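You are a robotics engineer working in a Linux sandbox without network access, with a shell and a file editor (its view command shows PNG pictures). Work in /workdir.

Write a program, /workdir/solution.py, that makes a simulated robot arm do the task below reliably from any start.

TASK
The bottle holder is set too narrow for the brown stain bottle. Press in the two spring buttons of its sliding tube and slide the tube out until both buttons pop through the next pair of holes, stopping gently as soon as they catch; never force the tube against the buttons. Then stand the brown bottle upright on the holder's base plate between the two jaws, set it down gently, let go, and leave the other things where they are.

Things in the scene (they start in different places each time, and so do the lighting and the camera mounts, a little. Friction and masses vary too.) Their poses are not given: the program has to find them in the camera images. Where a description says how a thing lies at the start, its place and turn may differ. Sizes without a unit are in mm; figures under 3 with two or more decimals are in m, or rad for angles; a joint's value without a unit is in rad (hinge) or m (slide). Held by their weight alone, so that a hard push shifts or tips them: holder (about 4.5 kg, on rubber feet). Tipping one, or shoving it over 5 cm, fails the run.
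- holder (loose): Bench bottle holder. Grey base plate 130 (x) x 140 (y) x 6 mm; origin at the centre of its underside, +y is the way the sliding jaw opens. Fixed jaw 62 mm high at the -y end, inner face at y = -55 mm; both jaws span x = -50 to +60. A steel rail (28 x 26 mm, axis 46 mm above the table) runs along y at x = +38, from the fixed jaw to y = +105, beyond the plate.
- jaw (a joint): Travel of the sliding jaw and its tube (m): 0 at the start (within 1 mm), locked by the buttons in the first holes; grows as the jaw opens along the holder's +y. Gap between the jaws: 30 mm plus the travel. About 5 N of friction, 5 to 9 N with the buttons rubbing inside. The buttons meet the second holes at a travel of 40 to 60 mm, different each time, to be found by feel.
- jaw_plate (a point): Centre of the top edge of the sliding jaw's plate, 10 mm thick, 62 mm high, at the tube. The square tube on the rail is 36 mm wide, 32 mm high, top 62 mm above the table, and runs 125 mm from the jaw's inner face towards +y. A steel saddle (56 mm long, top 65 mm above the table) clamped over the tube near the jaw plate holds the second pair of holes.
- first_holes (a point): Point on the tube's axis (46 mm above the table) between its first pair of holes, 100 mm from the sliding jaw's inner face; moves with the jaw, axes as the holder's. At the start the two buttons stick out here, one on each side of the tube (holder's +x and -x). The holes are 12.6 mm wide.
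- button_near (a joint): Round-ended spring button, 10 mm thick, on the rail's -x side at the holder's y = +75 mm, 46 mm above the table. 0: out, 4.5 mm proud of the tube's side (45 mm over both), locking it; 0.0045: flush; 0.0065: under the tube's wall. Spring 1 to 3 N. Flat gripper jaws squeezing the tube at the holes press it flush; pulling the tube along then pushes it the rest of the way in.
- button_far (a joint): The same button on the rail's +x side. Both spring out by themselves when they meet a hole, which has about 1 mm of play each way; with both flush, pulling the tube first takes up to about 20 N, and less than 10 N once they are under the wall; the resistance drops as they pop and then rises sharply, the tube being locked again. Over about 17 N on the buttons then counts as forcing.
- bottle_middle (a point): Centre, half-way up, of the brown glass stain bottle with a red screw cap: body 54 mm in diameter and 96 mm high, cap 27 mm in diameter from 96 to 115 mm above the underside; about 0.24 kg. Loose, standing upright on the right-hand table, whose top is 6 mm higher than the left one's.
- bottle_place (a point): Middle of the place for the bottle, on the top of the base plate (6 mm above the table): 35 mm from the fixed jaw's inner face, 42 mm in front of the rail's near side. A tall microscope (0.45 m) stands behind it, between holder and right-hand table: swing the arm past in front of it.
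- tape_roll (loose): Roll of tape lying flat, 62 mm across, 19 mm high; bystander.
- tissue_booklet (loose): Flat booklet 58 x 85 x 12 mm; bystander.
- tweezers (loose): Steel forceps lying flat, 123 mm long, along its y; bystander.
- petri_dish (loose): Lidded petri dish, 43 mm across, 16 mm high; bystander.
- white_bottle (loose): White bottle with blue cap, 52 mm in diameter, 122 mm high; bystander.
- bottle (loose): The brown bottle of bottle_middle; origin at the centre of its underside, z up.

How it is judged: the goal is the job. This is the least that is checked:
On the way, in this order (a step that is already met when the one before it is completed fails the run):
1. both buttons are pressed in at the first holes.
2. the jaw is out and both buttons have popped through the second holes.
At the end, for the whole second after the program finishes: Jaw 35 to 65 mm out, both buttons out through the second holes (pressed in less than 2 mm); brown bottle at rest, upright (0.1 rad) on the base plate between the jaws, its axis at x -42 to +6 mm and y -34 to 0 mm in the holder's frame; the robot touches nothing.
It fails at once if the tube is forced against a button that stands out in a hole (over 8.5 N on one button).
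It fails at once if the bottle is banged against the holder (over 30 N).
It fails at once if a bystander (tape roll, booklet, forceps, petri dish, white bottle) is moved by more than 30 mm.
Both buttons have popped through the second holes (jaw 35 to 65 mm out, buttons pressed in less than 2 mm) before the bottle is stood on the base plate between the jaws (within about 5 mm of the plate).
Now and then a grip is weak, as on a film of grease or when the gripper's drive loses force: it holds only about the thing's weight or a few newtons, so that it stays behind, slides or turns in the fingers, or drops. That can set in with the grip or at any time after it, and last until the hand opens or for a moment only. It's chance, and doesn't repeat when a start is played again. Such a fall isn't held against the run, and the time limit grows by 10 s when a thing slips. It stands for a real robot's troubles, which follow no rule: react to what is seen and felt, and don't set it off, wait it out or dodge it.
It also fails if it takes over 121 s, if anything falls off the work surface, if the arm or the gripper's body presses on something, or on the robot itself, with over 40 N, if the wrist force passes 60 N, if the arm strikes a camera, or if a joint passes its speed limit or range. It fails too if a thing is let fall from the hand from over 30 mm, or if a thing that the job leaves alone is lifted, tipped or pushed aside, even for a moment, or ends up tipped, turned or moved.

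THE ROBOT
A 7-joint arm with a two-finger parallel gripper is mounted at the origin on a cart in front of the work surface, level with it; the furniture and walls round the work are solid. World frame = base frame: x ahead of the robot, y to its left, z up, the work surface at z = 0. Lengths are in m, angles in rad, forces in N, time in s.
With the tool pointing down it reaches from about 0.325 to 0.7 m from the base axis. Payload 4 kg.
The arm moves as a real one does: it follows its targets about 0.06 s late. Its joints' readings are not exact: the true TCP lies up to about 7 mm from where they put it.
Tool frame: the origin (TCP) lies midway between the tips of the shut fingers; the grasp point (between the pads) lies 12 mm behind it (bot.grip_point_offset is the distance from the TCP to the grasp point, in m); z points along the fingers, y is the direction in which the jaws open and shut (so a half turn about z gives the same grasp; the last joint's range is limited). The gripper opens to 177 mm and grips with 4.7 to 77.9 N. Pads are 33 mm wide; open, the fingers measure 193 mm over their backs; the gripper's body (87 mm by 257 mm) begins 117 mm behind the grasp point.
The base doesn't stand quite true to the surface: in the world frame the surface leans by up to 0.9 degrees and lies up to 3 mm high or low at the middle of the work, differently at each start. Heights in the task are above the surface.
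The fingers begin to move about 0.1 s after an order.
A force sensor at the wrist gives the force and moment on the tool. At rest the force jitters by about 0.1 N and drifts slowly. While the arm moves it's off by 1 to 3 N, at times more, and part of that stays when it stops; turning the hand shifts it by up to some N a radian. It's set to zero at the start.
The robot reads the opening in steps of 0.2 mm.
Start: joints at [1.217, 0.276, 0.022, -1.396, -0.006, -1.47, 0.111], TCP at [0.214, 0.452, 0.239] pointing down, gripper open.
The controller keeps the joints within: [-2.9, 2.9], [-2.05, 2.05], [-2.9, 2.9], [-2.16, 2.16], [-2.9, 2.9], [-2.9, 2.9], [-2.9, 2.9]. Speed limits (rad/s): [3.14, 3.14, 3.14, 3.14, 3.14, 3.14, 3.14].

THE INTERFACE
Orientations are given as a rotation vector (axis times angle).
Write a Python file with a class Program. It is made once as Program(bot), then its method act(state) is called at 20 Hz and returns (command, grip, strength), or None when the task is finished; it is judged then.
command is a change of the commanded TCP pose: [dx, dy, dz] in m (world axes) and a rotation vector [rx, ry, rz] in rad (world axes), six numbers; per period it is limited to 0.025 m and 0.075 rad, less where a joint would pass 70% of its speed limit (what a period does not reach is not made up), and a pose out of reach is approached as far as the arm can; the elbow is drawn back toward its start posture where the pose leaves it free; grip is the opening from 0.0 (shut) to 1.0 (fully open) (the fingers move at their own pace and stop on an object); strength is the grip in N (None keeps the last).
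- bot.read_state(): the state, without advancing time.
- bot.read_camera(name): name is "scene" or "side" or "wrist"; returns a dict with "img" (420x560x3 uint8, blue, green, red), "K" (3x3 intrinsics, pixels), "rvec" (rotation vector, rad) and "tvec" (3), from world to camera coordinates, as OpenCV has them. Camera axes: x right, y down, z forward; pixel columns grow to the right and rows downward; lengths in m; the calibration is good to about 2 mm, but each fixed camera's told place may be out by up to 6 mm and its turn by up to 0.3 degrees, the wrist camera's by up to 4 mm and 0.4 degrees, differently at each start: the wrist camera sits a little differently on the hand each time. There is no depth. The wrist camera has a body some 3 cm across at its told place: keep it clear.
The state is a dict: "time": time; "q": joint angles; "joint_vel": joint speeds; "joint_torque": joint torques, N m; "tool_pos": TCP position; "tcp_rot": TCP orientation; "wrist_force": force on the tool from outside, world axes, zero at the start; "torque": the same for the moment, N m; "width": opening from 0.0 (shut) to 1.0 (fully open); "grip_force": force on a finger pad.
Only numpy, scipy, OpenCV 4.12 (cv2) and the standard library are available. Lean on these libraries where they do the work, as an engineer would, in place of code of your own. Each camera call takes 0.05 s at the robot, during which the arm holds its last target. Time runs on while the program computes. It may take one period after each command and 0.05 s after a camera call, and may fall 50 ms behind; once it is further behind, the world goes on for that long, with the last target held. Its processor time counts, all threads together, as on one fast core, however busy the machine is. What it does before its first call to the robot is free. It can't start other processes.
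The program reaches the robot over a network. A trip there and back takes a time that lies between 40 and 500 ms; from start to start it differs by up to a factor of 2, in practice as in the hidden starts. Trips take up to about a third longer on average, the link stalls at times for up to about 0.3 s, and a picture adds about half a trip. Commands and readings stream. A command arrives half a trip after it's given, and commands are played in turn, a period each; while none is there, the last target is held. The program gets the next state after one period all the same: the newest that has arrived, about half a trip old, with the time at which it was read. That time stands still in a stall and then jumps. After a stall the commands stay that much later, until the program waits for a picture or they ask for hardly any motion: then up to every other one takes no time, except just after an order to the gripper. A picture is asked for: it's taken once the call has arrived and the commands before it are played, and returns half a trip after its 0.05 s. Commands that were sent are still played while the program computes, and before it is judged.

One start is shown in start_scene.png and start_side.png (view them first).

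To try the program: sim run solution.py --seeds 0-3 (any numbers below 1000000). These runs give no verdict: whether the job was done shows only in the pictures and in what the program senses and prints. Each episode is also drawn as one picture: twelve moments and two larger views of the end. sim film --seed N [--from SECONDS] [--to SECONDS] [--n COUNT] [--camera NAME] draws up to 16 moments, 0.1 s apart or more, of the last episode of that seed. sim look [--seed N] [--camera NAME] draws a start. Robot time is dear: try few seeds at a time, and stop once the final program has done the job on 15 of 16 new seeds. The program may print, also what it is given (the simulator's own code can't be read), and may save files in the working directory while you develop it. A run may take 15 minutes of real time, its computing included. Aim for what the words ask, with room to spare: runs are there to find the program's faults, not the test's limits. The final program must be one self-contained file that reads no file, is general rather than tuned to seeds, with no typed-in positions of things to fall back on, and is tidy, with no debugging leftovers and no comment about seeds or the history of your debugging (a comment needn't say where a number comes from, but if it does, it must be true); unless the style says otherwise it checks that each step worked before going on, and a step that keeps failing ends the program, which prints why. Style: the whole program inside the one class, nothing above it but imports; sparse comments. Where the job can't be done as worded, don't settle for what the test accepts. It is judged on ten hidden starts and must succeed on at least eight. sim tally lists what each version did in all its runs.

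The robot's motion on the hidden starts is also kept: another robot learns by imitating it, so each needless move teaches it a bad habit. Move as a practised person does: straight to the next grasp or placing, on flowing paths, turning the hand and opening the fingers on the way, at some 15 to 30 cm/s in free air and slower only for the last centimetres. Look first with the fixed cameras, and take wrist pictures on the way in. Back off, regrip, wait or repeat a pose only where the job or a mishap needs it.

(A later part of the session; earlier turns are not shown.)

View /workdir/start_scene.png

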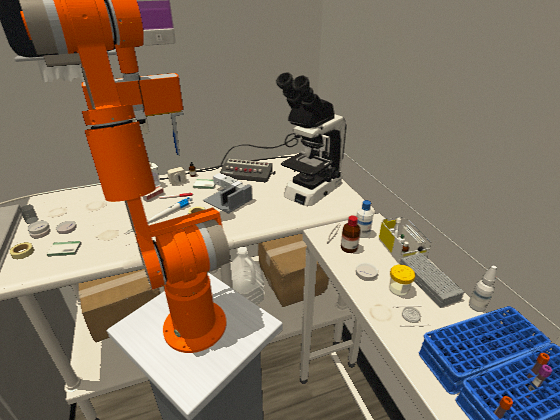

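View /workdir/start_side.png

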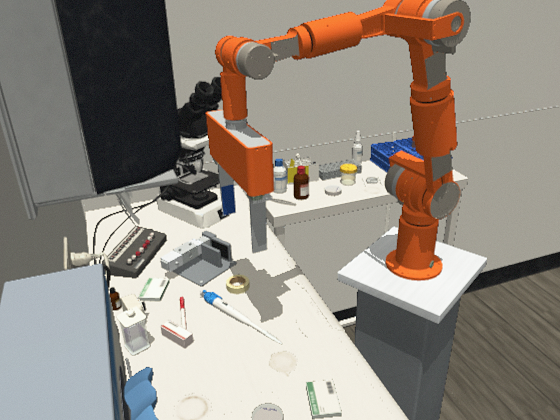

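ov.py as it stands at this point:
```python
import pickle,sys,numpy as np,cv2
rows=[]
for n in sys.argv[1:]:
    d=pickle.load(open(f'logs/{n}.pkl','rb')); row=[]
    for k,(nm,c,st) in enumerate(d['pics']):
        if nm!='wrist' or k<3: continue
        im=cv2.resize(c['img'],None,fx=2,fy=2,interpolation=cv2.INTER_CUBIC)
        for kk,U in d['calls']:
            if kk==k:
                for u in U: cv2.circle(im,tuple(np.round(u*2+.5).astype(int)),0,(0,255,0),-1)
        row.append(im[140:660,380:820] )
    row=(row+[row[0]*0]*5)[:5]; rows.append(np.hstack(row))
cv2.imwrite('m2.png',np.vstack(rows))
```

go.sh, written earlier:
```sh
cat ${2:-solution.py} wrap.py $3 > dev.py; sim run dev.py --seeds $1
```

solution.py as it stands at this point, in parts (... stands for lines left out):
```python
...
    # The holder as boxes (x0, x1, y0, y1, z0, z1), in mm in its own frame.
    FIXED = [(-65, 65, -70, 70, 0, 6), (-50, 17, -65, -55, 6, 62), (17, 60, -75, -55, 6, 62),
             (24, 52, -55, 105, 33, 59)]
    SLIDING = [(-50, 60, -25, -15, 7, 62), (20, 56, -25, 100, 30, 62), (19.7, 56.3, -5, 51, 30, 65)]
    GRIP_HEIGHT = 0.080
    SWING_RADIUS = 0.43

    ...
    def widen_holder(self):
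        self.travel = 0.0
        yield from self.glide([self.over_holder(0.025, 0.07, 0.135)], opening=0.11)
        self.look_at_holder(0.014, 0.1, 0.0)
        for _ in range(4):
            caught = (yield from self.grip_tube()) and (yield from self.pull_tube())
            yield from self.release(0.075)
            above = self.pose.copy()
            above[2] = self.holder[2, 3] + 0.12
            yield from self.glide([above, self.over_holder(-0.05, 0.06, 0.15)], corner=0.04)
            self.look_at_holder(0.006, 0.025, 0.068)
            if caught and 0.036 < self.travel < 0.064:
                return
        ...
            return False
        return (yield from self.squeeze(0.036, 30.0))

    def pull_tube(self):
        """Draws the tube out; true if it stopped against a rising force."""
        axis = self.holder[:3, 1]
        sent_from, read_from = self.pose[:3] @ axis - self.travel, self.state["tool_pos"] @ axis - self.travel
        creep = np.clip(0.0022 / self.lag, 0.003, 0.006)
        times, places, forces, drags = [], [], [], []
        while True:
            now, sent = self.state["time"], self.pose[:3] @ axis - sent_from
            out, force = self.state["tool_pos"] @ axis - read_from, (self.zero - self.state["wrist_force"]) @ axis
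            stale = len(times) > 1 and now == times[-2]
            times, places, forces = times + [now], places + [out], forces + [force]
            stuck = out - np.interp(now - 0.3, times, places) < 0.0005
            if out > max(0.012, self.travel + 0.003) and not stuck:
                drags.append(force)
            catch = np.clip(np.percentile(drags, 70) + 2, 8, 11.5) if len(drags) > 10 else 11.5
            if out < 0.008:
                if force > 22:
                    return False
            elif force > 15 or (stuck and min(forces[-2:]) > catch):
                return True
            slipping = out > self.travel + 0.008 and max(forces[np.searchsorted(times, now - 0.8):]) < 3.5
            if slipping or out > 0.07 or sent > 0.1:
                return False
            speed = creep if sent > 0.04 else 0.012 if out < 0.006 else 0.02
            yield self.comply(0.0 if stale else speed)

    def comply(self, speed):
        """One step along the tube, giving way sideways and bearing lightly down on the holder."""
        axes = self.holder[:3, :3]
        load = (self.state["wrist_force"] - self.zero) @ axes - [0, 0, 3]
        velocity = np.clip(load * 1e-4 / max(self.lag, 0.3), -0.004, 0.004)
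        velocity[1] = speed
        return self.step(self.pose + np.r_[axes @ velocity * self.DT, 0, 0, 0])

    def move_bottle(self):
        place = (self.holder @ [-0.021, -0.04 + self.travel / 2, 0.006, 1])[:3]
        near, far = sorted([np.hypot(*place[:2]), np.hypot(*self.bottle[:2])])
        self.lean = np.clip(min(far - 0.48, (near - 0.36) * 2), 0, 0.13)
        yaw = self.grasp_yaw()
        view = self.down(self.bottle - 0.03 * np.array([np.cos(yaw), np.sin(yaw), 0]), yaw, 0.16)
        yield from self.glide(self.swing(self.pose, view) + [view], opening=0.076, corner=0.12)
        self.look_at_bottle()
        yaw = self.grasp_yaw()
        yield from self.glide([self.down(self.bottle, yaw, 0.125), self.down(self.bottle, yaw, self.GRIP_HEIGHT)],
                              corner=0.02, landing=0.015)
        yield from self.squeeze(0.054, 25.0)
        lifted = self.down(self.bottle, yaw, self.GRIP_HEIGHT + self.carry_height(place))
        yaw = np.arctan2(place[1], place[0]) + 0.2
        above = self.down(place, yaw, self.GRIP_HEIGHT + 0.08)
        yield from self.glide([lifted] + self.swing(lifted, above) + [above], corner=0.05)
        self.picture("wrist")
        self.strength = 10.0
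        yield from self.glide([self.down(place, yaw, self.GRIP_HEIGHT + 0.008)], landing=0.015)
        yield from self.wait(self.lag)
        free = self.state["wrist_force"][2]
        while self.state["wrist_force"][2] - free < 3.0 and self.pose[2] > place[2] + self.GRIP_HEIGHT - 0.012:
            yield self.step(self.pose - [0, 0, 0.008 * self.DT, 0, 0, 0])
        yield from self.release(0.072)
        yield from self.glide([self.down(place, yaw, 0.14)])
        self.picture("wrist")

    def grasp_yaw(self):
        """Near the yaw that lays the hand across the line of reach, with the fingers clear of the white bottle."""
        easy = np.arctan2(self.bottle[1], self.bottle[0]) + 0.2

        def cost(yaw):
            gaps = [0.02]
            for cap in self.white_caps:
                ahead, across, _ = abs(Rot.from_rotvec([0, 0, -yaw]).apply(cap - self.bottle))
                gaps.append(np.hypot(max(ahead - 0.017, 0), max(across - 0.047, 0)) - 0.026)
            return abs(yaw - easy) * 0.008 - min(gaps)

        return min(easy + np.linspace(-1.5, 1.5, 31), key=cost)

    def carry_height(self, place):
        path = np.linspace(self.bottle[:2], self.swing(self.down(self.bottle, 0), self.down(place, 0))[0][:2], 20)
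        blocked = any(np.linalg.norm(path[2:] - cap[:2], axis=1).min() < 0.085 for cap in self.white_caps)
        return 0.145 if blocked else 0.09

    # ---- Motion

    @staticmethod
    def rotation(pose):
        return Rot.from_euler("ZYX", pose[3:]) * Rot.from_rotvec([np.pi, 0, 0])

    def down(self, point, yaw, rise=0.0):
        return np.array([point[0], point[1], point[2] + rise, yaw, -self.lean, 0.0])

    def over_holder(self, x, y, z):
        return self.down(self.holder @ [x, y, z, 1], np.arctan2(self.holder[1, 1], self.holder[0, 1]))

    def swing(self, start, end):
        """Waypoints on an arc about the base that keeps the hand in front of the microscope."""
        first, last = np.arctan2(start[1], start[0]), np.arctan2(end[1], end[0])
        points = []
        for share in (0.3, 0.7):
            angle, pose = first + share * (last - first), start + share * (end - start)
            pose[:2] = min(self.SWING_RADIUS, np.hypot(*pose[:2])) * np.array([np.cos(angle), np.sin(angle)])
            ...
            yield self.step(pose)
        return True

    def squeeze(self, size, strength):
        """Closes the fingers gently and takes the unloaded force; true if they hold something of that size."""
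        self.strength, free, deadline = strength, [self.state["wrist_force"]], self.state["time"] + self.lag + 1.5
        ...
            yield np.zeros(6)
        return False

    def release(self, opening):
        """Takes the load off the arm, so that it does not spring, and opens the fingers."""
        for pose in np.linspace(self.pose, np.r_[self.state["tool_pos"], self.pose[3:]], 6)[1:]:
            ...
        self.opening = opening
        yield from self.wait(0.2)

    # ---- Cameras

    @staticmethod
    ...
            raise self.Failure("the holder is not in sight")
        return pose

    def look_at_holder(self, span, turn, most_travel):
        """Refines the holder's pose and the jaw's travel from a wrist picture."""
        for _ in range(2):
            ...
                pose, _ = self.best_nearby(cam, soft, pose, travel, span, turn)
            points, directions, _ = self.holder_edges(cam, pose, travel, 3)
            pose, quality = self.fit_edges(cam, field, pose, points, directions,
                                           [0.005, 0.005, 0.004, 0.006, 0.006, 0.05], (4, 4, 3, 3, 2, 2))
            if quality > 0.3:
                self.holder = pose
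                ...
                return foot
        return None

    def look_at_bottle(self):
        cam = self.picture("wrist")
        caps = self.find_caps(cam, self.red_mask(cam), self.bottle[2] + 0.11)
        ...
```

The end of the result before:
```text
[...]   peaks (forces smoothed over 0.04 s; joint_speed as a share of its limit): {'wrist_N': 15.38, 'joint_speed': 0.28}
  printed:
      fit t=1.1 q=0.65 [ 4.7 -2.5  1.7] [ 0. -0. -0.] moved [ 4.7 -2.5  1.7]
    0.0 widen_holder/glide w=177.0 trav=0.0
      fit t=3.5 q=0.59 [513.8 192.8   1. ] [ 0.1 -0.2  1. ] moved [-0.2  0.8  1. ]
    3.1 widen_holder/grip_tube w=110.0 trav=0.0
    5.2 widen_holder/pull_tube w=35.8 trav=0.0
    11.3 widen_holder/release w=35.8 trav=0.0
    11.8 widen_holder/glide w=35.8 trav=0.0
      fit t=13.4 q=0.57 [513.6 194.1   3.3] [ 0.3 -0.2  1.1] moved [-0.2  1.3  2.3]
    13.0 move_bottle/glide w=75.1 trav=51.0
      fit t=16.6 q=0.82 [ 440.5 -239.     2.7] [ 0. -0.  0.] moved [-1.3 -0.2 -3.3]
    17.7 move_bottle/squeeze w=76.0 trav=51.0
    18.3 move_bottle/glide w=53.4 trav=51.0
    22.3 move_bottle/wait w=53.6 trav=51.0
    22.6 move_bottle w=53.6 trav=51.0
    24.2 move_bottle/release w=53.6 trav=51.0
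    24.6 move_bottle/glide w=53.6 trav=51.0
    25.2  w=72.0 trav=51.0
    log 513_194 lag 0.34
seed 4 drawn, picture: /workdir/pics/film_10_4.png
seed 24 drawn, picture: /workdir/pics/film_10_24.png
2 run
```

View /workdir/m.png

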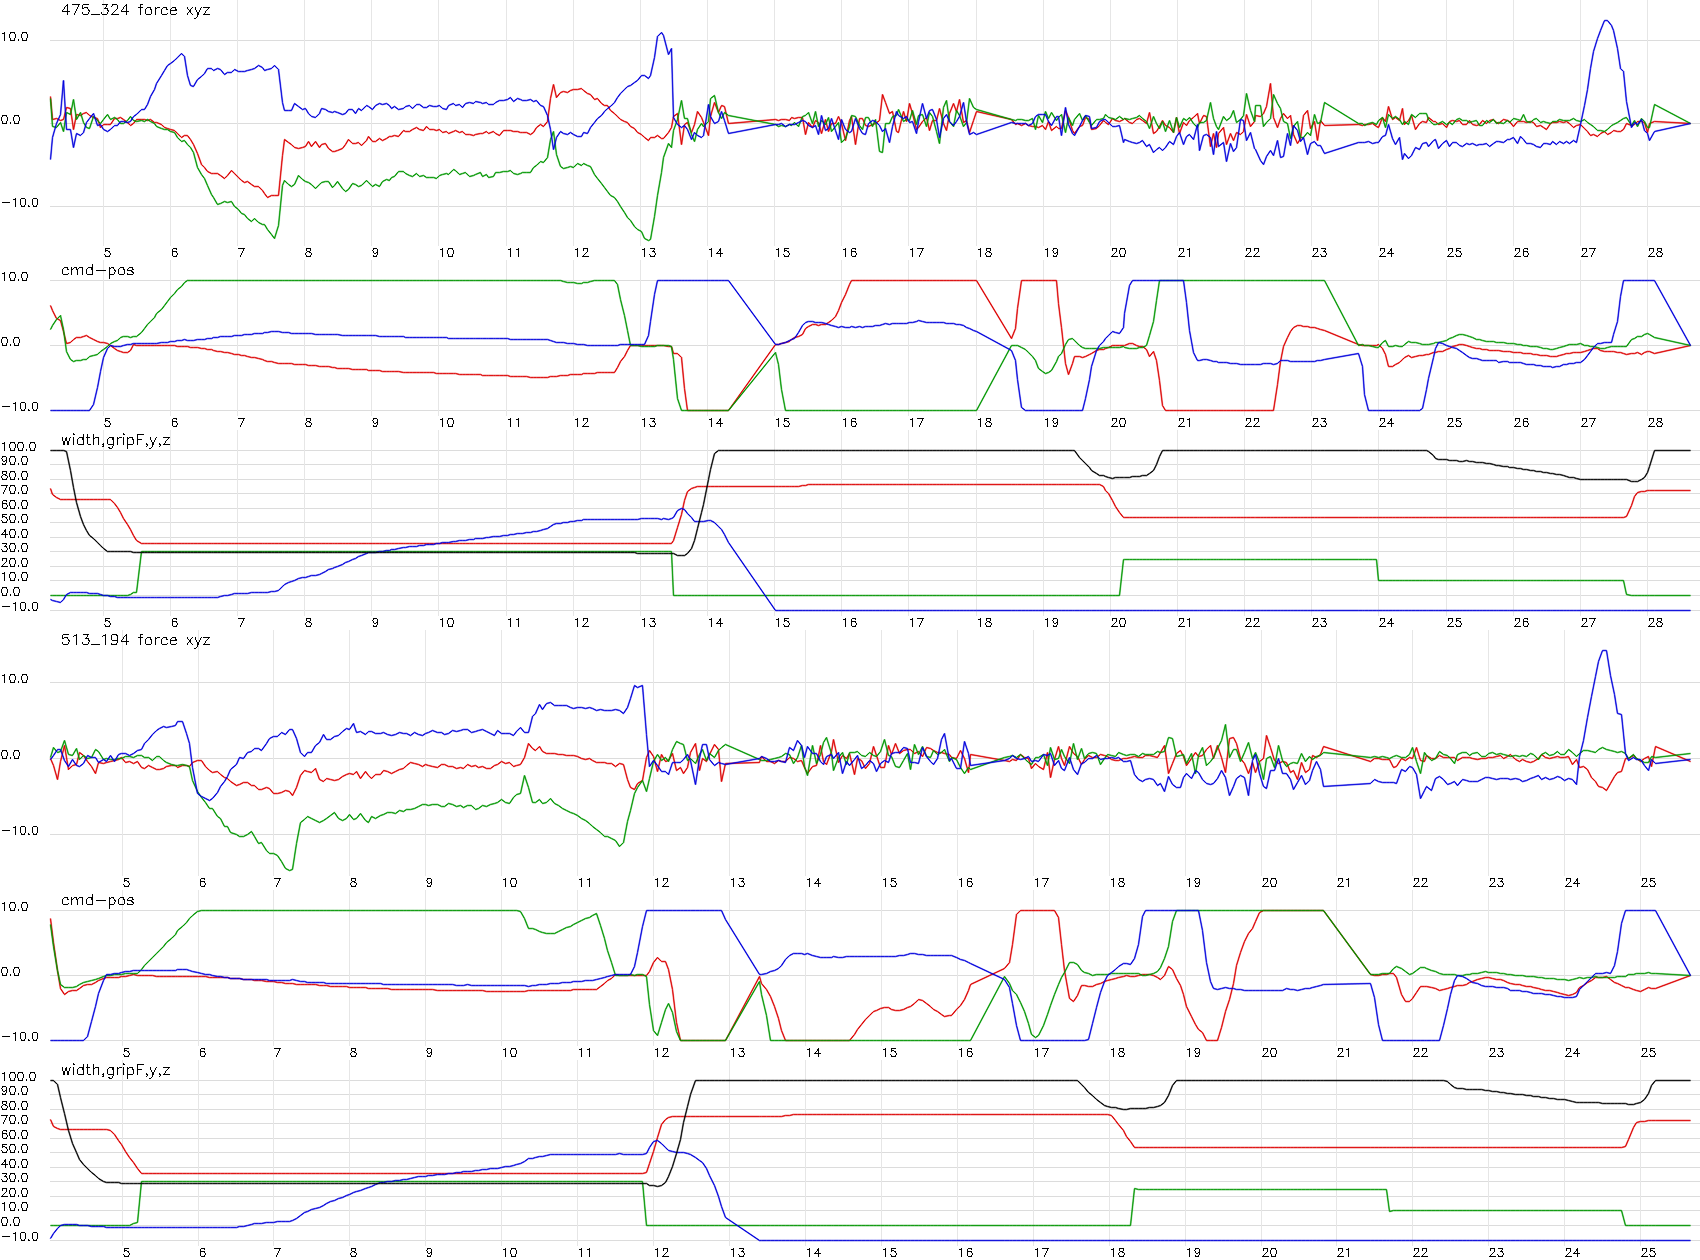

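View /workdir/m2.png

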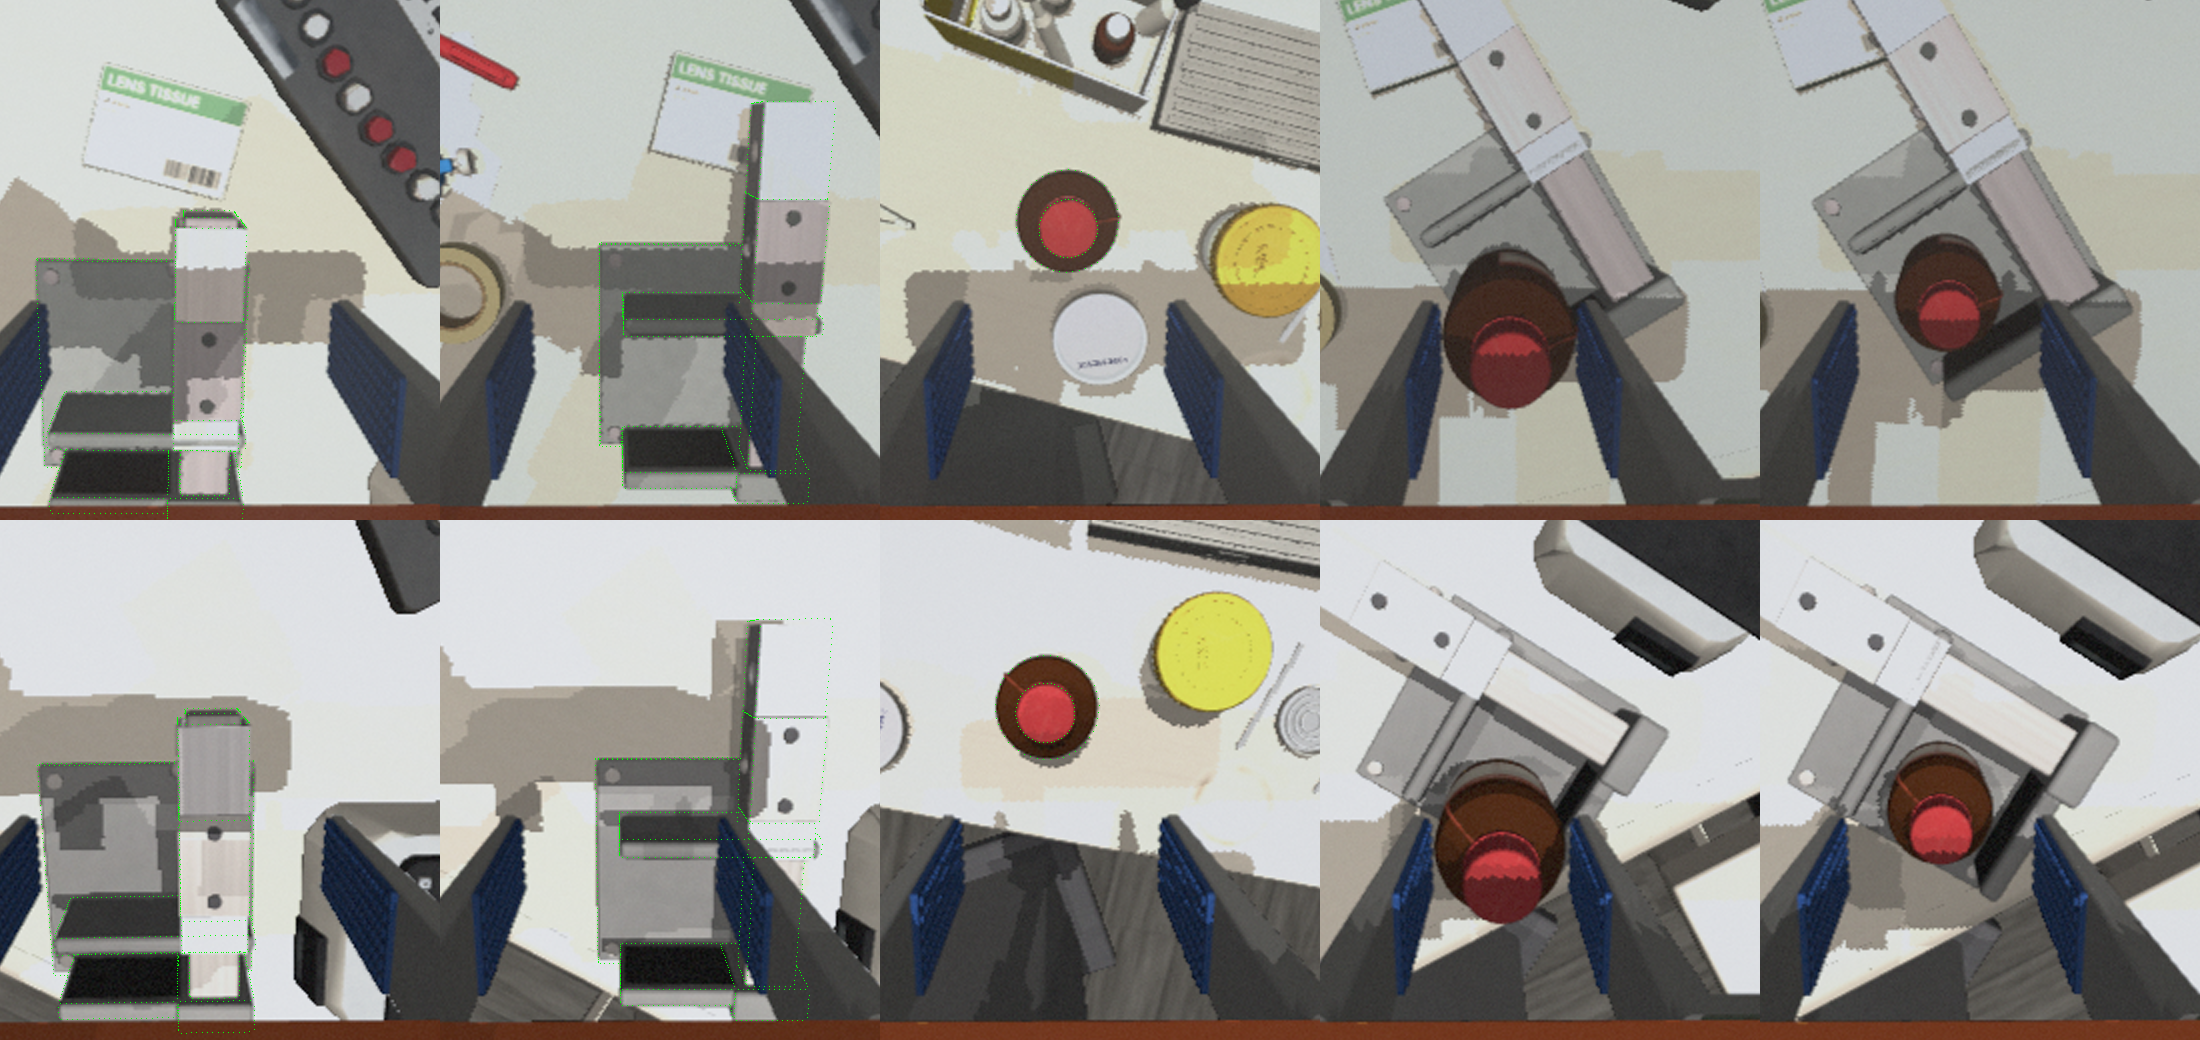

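```bash
cd /workdir; python3 - <<'E'
s=open('solution.py').read()
def rep(a,b,n=1):
    global s
    assert s.count(a)>=1,a
    s=s.replace(a,b)
def cut(a,b,new):
    global s
    i=s.index(a); j=s.index(b,i) if b else len(s); s=s[:i]+new+s[j:]
rep('''(20, 56, -25, 100, 30, 62), (19.7, 56.3, -5, 51, 30, 65)]''','(20, 56, -25, 100, 30, 62)]')
rep('GRIP_HEIGHT = 0.080','GRIP_HEIGHT = 0.076')
rep('yield from self.release(0.075)','yield from self.release(0.076, -0.003 * self.holder[:3, 1])')
rep('self.look_at_holder(0.014, 0.1, 0.0)','self.look_at_holder(0.014, 0.1, 0.004, 0.0)')
rep('self.look_at_holder(0.006, 0.025, 0.068)','self.look_at_holder(0.006, 0.025, 0.001, 0.068)')
rep('span, turn, most_travel):','span, turn, rise, most_travel):')
rep('[0.005, 0.005, 0.004, 0.006, 0.006, 0.05]','[0.005, 0.005, rise, 0.006, 0.006, 0.05]')
cut('    def pull_tube','    def comply','''    def pull_tube(self):
        """Draws the tube out; true if it came to a stop against a rising force."""
        axis = self.holder[:3, 1]
        sent_from, read_from = self.pose[:3] @ axis - self.travel, self.state["tool_pos"] @ axis - self.travel
        creep, popped = np.clip(0.0024 / self.lag, 0.003, 0.007), -np.inf
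        times, places, forces, drags = [], [], [], []
        while True:
            now, sent = self.state["time"], self.pose[:3] @ axis - sent_from
            out, force = self.state["tool_pos"] @ axis - read_from, (self.zero - self.state["wrist_force"]) @ axis
            stale = len(times) > 1 and now == times[-2]
            times, places, forces = times + [now], places + [out], forces + [force]
            stuck = out - np.interp(now - 0.25, times, places) < 0.0004
            if out > max(0.012, self.travel + 0.003) and not stuck and force > 4:
                drags.append(force)
            drag = np.percentile(drags[-40:], 70) if len(drags) > 10 else 9.5
            if out > 0.033 and drags and force < min(drag, np.median(drags[-20:])) - 2:
                popped = now
            # The arm gives way like a spring, so a lock shows as a standing hand and a slowly rising force.
            if out < 0.008:
                if force > 22:
                    return False
            elif force > 15 or (stuck and min(forces[-2:]) > np.clip(drag + 2, 8, 11.5)):
                return True
            slipping = out > self.travel + 0.008 and max(forces[np.searchsorted(times, now - 0.8):]) < 3.5
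            if slipping or out > 0.07 or sent > 0.1:
                return False
            if sent > 0.041:
                speed = 0.6 * creep if now < popped + 3 else creep
            else:
                speed = 0.014 if out < 0.006 else 0.02
            yield self.comply(0.0 if stale else speed)

''')
cut('    def move_bottle','    def grasp_yaw','''    def move_bottle(self):
        place = (self.holder @ [-0.02, -0.04 + self.travel / 2, 0.006, 1])[:3]
        for _ in range(4):
            yield from self.reach_bottle(place)
            if (yield from self.grip_bottle()) and (yield from self.carry_bottle(place)):
                yield from self.set_down(place)
                self.bottle = place
            yield from self.release(0.076)
            yield from self.glide([self.raised(0.145)])
            self.find_bottle_again()
            x, y, z, _ = np.linalg.inv(self.holder) @ [*self.bottle, 1]
            if -0.038 < x < 0.002 and -0.031 < y < -0.003 and z < 0.02:
                return
        raise self.Failure("the bottle does not get into the holder")

    def reach_bottle(self, place):
        # Leaning the hand towards the base keeps its camera off the wall and its wrist off the microscope.
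        near, far = sorted([np.hypot(*place[:2]), np.hypot(*self.bottle[:2])])
        self.lean = np.clip(min(far - 0.48, (near - 0.36) * 2), 0, 0.13)
        if np.linalg.norm((self.bottle - self.pose[:3])[:2]) > 0.08:
            yaw = self.grasp_yaw()
            view = self.down(self.bottle - 0.025 * np.array([np.cos(yaw), np.sin(yaw), 0]), yaw, 0.155)
            yield from self.glide(self.swing(self.pose, view) + [view], corner=0.12)
            if not self.look_at_bottle(self.picture("wrist")):
                raise self.Failure("the wrist camera does not find the bottle")

    def grip_bottle(self):
        yaw = self.grasp_yaw()
        return ((yield from self.glide([self.down(self.bottle, yaw, 0.14), self.down(self.bottle, yaw, self.GRIP_HEIGHT)],
                                       corner=0.02, landing=0.012))
                and (yield from self.squeeze(0.054, 25.0)))

    def carry_bottle(self, place):
        """Brings the bottle over its place and sees how it hangs; false if it is lost on the way."""
        lifted = self.raised(self.pose[2] + self.carry_height(place))
        above = self.down(place, np.arctan2(place[1], place[0]) + 0.2, self.GRIP_HEIGHT + 0.085)
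        arrived = yield from self.glide([lifted] + self.swing(lifted, above) + [above],
                                        as_long_as=lambda: self.width() > 0.048)
        self.hang = self.look_in_hand()
        if self.hang is not None and not arrived:
            above[2] = place[2] + 0.085 - self.hang[2]
            lifted = self.raised(above[2])
            yield from self.glide([lifted] + self.swing(lifted, above) + [above],
                                  as_long_as=lambda: self.width() > 0.02)
            self.hang = self.look_in_hand()
        return self.hang is not None

    def set_down(self, place):
        """Lowers the bottle in a light grip until the plate takes its weight."""
        loaded, self.strength = self.state["wrist_force"][2], 10.0
        rest = self.down(place - self.hang, self.pose[3])
        near = rest + [0, 0, 0.005, 0, 0, 0]
        if not (yield from self.glide([np.r_[rest[:2], self.pose[2] - 0.012, rest[3:]], near], corner=0.01, landing=0.015)):
            return
        step, pressed = np.clip(0.0025 / self.lag, 0.004, 0.01) * self.DT, 0
        while pressed < 2 and self.pose[2] > rest[2] - 0.018 and self.width() > 0.02:
            low = self.state["tool_pos"][2] < near[2] + 0.012
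            pressed = pressed + 1 if low and self.state["wrist_force"][2] - loaded > 2.5 else 0
            yield self.step(self.pose - [0, 0, step, 0, 0, 0])
        yield self.step(np.r_[self.pose[:2], max(self.pose[2], self.state["tool_pos"][2]), self.pose[3:]])

''')
rep('''        path = np.linspace(self.bottle[:2], self.swing(self.down(self.bottle, 0), self.down(place, 0))[0][:2], 20)
''','''        ahead = self.swing(self.down(self.bottle, 0), self.down(place, 0)) + [place]
        path = np.linspace(self.bottle[:2], ahead[0][:2], 20)
''')
rep('''    def over_holder''','''    def raised(self, height):
        return np.r_[self.pose[:2], max(height, self.pose[2]), self.pose[3:]]

    def over_holder''')
rep('''            above = self.pose.copy()
            above[2] = self.holder[2, 3] + 0.12
            yield from self.glide([above,''','''            yield from self.glide([self.raised(0.12),''')
rep('''        points = []
        for share in (0.3, 0.7):''','''        points = []
        for share in (0.3, 0.7) if abs(last - first) > 0.25 else ():''')
cut('    def glide','    def squeeze','''    def glide(self, waypoints, speed=0.28, corner=0.05, landing=0.0, opening=None, as_long_as=lambda: True):
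        """Follows the waypoints; false if the hand met something or had to brake on the way."""
        self.opening = opening or self.opening
        pace = np.zeros(6)
        for pose in self.plan(waypoints, speed, corner, landing):
            if np.linalg.norm(self.state["wrist_force"]) > 25:
                return False
            if not as_long_as():
                for share in (0.75, 0.5, 0.25):
                    yield self.step(self.pose + share * pace)
                return False
            pace = pose - self.pose
            yield self.step(pose)
        return True

''')
cut('    def release','    # ---- Cameras','''    def release(self, opening, ease=None):
        """Opens the fingers, after easing a strained arm back so that it does not spring."""
        if ease is not None:
            for pose in np.linspace(self.pose, np.r_[self.state["tool_pos"] + ease, self.pose[3:]], 6)[1:]:
                yield self.step(pose)
        self.opening = opening
        yield from self.wait(0.25)

''')
cut('    def look_at_bottle',None,'''    def fit_bottle(self, cam, pose, sigma):
        """Fits the bottle's outline and the rim of its cap."""
        angles = np.linspace(0, 2 * np.pi, 48, endpoint=False)
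        ring = np.c_[np.cos(angles), np.sin(angles), 0 * angles]
        points = np.vstack([ring * r + [0, 0, z] for r, z in ((0.0135, 0.115), (0.027, 0.074), (0.027, 0.003))])
        directions = np.tile(np.cross([0, 0, 1], ring), (3, 1))
        outline = cv2.convexHull(np.float32(self.project(cam["P"] @ pose, points)), returnPoints=False)
        seen = np.union1d(outline.ravel(), np.arange(len(ring)))
        field = self.edge_field(cam, np.log(cam["img"][..., 2].astype(np.float32) + 20), 0.05)
        return self.fit_edges(cam, field, pose, points[seen], directions[seen], sigma, (5, 5, 4, 3, 2, 2))

    def look_at_bottle(self, cam):
        """Refines the standing bottle's place from a wrist picture; false if it is not there."""
        caps = self.find_caps(cam, self.red_mask(cam), self.bottle[2] + 0.11)
        for cap in sorted(caps, key=lambda cap: np.linalg.norm(cap - self.bottle))[:2]:
            pose, quality = self.fit_bottle(cam, self.frame([0, 0, 0], cap - [0, 0, 0.11]), [0.005] * 5 + [0.001])
            if quality > 0.4:
                self.bottle = pose[:3, 3]
                self.white_caps += self.find_caps(cam, self.blue_mask(cam), self.bottle[2] + 0.115)
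                return True
        return False

    def look_in_hand(self):
        """The offset from the fingertips to the held bottle's foot, or None if the hand is empty."""
        cam = self.picture("wrist")
        if self.width() < 0.02:
            return None
        tip, red = self.pose[:3], self.red_mask(cam)
        depths = self.GRIP_HEIGHT + np.arange(-0.008, 0.04, 0.002)
        caps = [(np.linalg.norm((cap - tip)[:2]), depth) for depth in depths
                for cap in self.find_caps(cam, red, tip[2] - depth + 0.107)]
        depth = min(caps)[1] if caps else self.GRIP_HEIGHT
        pose, quality = self.fit_bottle(cam, self.frame([0, 0, 0], tip - [0, 0, depth]),
                                        [0.003, 0.003, 0.005, 0.01, 0.01, 0.001])
        return pose[:3, 3] - tip if quality > 0.3 else np.array([0, 0, -depth])

    def find_bottle_again(self):
        if not self.look_at_bottle(self.picture("wrist")):
            self.bottle = self.find_bottle([self.picture("scene"), self.picture("side")])
        if self.bottle is None:
            raise self.Failure("the bottle fell and does not stand anywhere in sight")
''')
open('solution.py','w').write(s)
E
rm logs/*; sh go.sh 14,10,12,20,22,25; python3 ov.py $(ls logs | sed s/.pkl//)
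```

View /workdir/m2.png

```text
seed 14: ran (25.63 s, 0.16 s of it while the program computed)
  peaks (forces smoothed over 0.04 s; joint_speed as a share of its limit): {'wrist_N': 22.46, 'joint_speed': 0.32}
  printed:
      fit t=1.1 q=0.57 [-0.1  1.3  0.1] [ 0.  0. -0.] moved [-0.1  1.3  0.1]
    0.0 widen_holder/glide w=177.0 trav=0.0
      fit t=3.3 q=0.55 [420.3 226.7  -2.9] [ 0.  -0.1 11.1] moved [ 0.3 -1.3 -2.9]
    2.9 widen_holder/grip_tube w=110.0 trav=0.0
    5.1 widen_holder/pull_tube w=35.6 trav=0.0
    11.0 widen_holder/release w=35.6 trav=0.0
    11.5 widen_holder/glide w=35.6 trav=0.0
      fit t=13.2 q=0.55 [420.1 226.8  -2.4] [-0.   0.  10.9] moved [-0.2  0.1  0.5]
    12.8 move_bottle/reach_bottle w=76.0 trav=50.5
      fit t=16.6 q=0.69 [ 664.  -160.5    5.3] [-0. -0.  0.] moved [-0.6 -0.8 -0.7]
    16.1 move_bottle/grip_bottle w=76.0 trav=50.5
    18.2 move_bottle/carry_bottle w=53.4 trav=50.5
      fit t=21.6 q=0.52 [401.9 208.1  94. ] [-0.  -0.1  0. ] moved [-1.9 -1.8 -2.4]
    21.2 move_bottle/set_down w=53.4 trav=50.5
    22.9 move_bottle/release w=53.6 trav=50.5
    23.2 move_bottle/glide w=53.6 trav=50.5
      fit t=24.2 q=0.56 [402.9 207.8   2.9] [ 0. -0.  0.] moved [-1.2 -2.6 -0.7]
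    23.8  w=76.0 trav=50.5
    log 420_226 lag 0.36
seed 10: ran (33.56 s, 0.17 s of it while the program computed)
  peaks (forces smoothed over 0.04 s; joint_speed as a share of its limit): {'wrist_N': 16.57, 'joint_speed': 0.25}
  printed:
      fit t=0.9 q=0.66 [-0.6 -2.   2.5] [ 0.  0. -0.] moved [-0.6 -2.   2.5]
    0.0 widen_holder/glide w=177.0 trav=0.0
      fit t=3.2 q=0.60 [452.8 237.7   1.2] [ 0.1  0.  -9.2] moved [0.2 1.9 1.2]
    2.8 widen_holder/grip_tube w=110.0 trav=0.0
    4.9 widen_holder/pull_tube w=35.8 trav=0.0
    12.5 widen_holder/release w=35.6 trav=0.0
    13.0 widen_holder/glide w=35.6 trav=0.0
      fit t=14.7 q=0.54 [452.5 238.8   1.5] [ 0.2  0.1 -9.4] moved [-0.3  1.1  0.3]
    14.3 widen_holder/grip_tube w=76.0 trav=64.0
    16.8 widen_holder/pull_tube w=35.6 trav=64.0
    19.2 widen_holder/release w=35.6 trav=64.0
    19.7 widen_holder/glide w=35.6 trav=64.0
      fit t=21.3 q=0.59 [452.4 238.8   2. ] [ 0.2  0.2 -9.2] moved [-0.1  0.   0.4]
    20.9 move_bottle/reach_bottle w=76.0 trav=56.0
      fit t=24.2 q=0.78 [ 504.  -152.1    3.4] [0. 0. 0.] moved [-2.1 -0.6 -2.6]
    23.8 move_bottle/grip_bottle w=76.0 trav=56.0
    25.8 move_bottle/carry_bottle w=53.4 trav=56.0
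      fit t=28.7 q=0.56 [429.5 229.   93.6] [ 0.1 -0.   0. ] moved [-1.3 -1.8 -1.4]
    28.3 move_bottle/set_down w=53.4 trav=56.0
    30.9 move_bottle/release w=53.6 trav=56.0
    31.1 move_bottle/glide w=53.6 trav=56.0
      fit t=32.2 q=0.59 [432.7 230.9   7.5] [0. 0. 0.] moved [-1.7 -2.  -0.5]
    31.8  w=76.0 trav=56.0
    log 452_238 lag 0.3
seed 12: ran (30.32 s, 0.27 s of it while the program computed)
  peaks (forces smoothed over 0.04 s; joint_speed as a share of its limit): {'wrist_N': 16.6, 'joint_speed': 0.27}
  printed:
      fit t=1.5 q=0.66 [ 2.7 -0.  -1.9] [ 0. -0.  0.] moved [ 2.7 -0.  -1.9]
    0.0 widen_holder/glide w=177.0 trav=0.0
      fit t=3.9 q=0.56 [483.4 290.2  -1.2] [ 0.  -0.2 -8.5] moved [-0.6 -1.1 -1.2]
    3.3 widen_holder/grip_tube w=110.0 trav=0.0
    5.7 widen_holder/pull_tube w=35.6 trav=0.0
    14.2 widen_holder/release w=35.6 trav=0.0
    14.7 widen_holder/glide w=35.6 trav=0.0
      fit t=16.5 q=0.65 [483.2 291.6  -1. ] [-0.1 -0.1 -8.7] moved [-0.5 -0.6  0.1]
    15.9 move_bottle/reach_bottle w=76.0 trav=56.5
      fit t=20.2 q=0.81 [ 441.5 -243.1    5.7] [-0.  -0.1  0. ] moved [-1.2 -0.6 -0.3]
    19.6 move_bottle/grip_bottle w=76.0 trav=56.5
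    22.0 move_bottle/carry_bottle w=53.4 trav=56.5
      fit t=25.5 q=0.58 [460.  282.7  95.6] [ 0.  -0.3  0. ] moved [-1.9  0.9 -2.6]
    24.9 move_bottle/set_down w=53.4 trav=56.5
    27.4 move_bottle/release w=53.6 trav=56.5
    27.6 move_bottle/glide w=53.6 trav=56.5
      fit t=28.9 q=0.61 [462.9 283.2   4.3] [ 0.  -0.1  0. ] moved [-0.3 -1.5 -0.7]
    28.3  w=76.0 trav=56.5
    log 483_291 lag 0.45
seed 20: ran (27.87 s, 0.16 s of it while the program computed)
  peaks (forces smoothed over 0.04 s; joint_speed as a share of its limit): {'wrist_N': 18.61, 'joint_speed': 0.31}
  printed:
      fit t=1.2 q=0.64 [ 1.3  0.6 -0.9] [ 0. -0. -0.] moved [ 1.3  0.6 -0.9]
    0.0 widen_holder/glide w=177.0 trav=0.0
      fit t=3.4 q=0.52 [373.6 249.   -2.6] [-0.1  0.   1.6] moved [-0.4 -1.  -2.6]
    2.8 widen_holder/grip_tube w=110.0 trav=0.0
    5.2 widen_holder/pull_tube w=35.8 trav=0.0
    12.5 widen_holder/release w=35.6 trav=0.0
    13.0 widen_holder/glide w=35.6 trav=0.0
      fit t=14.7 q=0.53 [373.5 249.6  -2.3] [-0.1  0.   1.4] moved [-0.1  0.5  0.3]
    14.2 move_bottle/reach_bottle w=76.0 trav=61.5
      fit t=18.1 q=0.66 [ 515.9 -185.     5.9] [-0.  -0.1  0. ] moved [-1.1 -0.6 -0.1]
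    17.6 move_bottle/grip_bottle w=76.0 trav=61.5
    19.7 move_bottle/carry_bottle w=53.4 trav=61.5
      fit t=22.9 q=0.70 [352.2 238.4  92.4] [ 0.2 -0.2  0. ] moved [-1.5 -0.9 -2.4]
    22.4 move_bottle/set_down w=53.4 trav=61.5
    25.1 move_bottle/release w=53.6 trav=61.5
    25.3 move_bottle/glide w=53.6 trav=61.5
      fit t=26.4 q=0.61 [355.1 241.2   2.3] [ 0. -0.  0.] moved [-1.  -2.6 -1.5]
    25.9  w=76.0 trav=61.5
    log 373_249 lag 0.39
seed 22: ran (25.54 s, 0.17 s of it while the program computed)
  peaks (forces smoothed over 0.04 s; joint_speed as a share of its limit): {'wrist_N': 19.75, 'joint_speed': 0.3}
  printed:
      fit t=1.3 q=0.66 [0.3 1.3 1.9] [ 0.  0. -0.] moved [0.3 1.3 1.9]
    0.0 widen_holder/glide w=177.0 trav=0.0
      fit t=3.4 q=0.57 [394.3 244.6  -0.4] [-0.  -0.1  5.5] moved [ 0.3  0.6 -0.4]
    2.9 widen_holder/grip_tube w=110.0 trav=0.0
    5.5 widen_holder/pull_tube w=35.6 trav=0.0
    10.3 widen_holder/release w=35.6 trav=0.0
    10.8 widen_holder/glide w=35.6 trav=0.0
      fit t=12.7 q=0.59 [393.3 246.5  -0.4] [-0.1  0.   5.5] moved [-0.8 -0.1 -0. ]
    12.0 move_bottle/reach_bottle w=76.0 trav=41.0
      fit t=15.8 q=0.82 [ 531.1 -111.8    3.2] [-0. -0.  0.] moved [-1.5 -0.9 -2.8]
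    15.3 move_bottle/grip_bottle w=76.0 trav=41.0
    17.6 move_bottle/carry_bottle w=53.4 trav=41.0
      fit t=20.5 q=0.65 [374.2 224.   94.2] [ 0. -0.  0.] moved [-0.9 -1.4 -4.6]
    20.0 move_bottle/set_down w=53.4 trav=41.0
    22.7 move_bottle/release w=53.6 trav=41.0
    22.9 move_bottle/glide w=53.6 trav=41.0
      fit t=24.1 q=0.67 [376.7 225.9   3.2] [ 0. -0.  0.] moved [-0.2 -0.9 -2.4]
    23.6  w=76.0 trav=41.0
    log 393_246 lag 0.4
seed 25: ran (26.23 s, 0.12 s of it while the program computed)
  peaks (forces smoothed over 0.04 s; joint_speed as a share of its limit): {'wrist_N': 16.13, 'joint_speed': 0.27}
  printed:
      fit t=1.3 q=0.66 [ 0.  -1.9  0.4] [ 0.  0. -0.] moved [ 0.  -1.9  0.4]
    0.0 widen_holder/glide w=177.0 trav=0.0
      fit t=3.7 q=0.56 [507.4 267.   -2.8] [  0.    0.  -10.6] moved [ 0.2 -0.3 -2.8]
    3.2 widen_holder/grip_tube w=110.0 trav=0.0
    5.6 widen_holder/pull_tube w=35.6 trav=0.0
    11.6 widen_holder/release w=35.6 trav=0.0
    12.1 widen_holder/glide w=35.6 trav=0.0
      fit t=13.8 q=0.52 [507.6 267.5  -2.8] [  0.    0.  -10.6] moved [ 0.2  0.4 -0. ]
    13.3 move_bottle/reach_bottle w=76.0 trav=51.5
      fit t=16.8 q=0.81 [531.3 -58.3   3.7] [0. 0. 0.] moved [-1.4 -1.  -2.3]
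    16.2 move_bottle/grip_bottle w=76.0 trav=51.5
    18.6 move_bottle/carry_bottle w=53.4 trav=51.5
      fit t=21.4 q=0.60 [483.3 256.4  91.5] [0.  0.1 0. ] moved [-1.5 -1.9 -3. ]
    20.9 move_bottle/set_down w=53.4 trav=51.5
    23.4 move_bottle/release w=53.6 trav=51.5
    23.6 move_bottle/glide w=53.6 trav=51.5
      fit t=24.8 q=0.64 [487.8 257.3   1.5] [0.  0.1 0. ] moved [-1.6 -2.3 -1.7]
    24.3  w=76.0 trav=51.5
    log 507_267 lag 0.41
seed 10 drawn, picture: /workdir/pics/film_16_10.png
seed 12 drawn, picture: /workdir/pics/film_16_12.png
seed 14 drawn, picture: /workdir/pics/film_16_14.png
seed 20 drawn, picture: /workdir/pics/film_16_20.png
seed 22 drawn, picture: /workdir/pics/film_16_22.png
seed 25 drawn, picture: /workdir/pics/film_16_25.png
6 run
```

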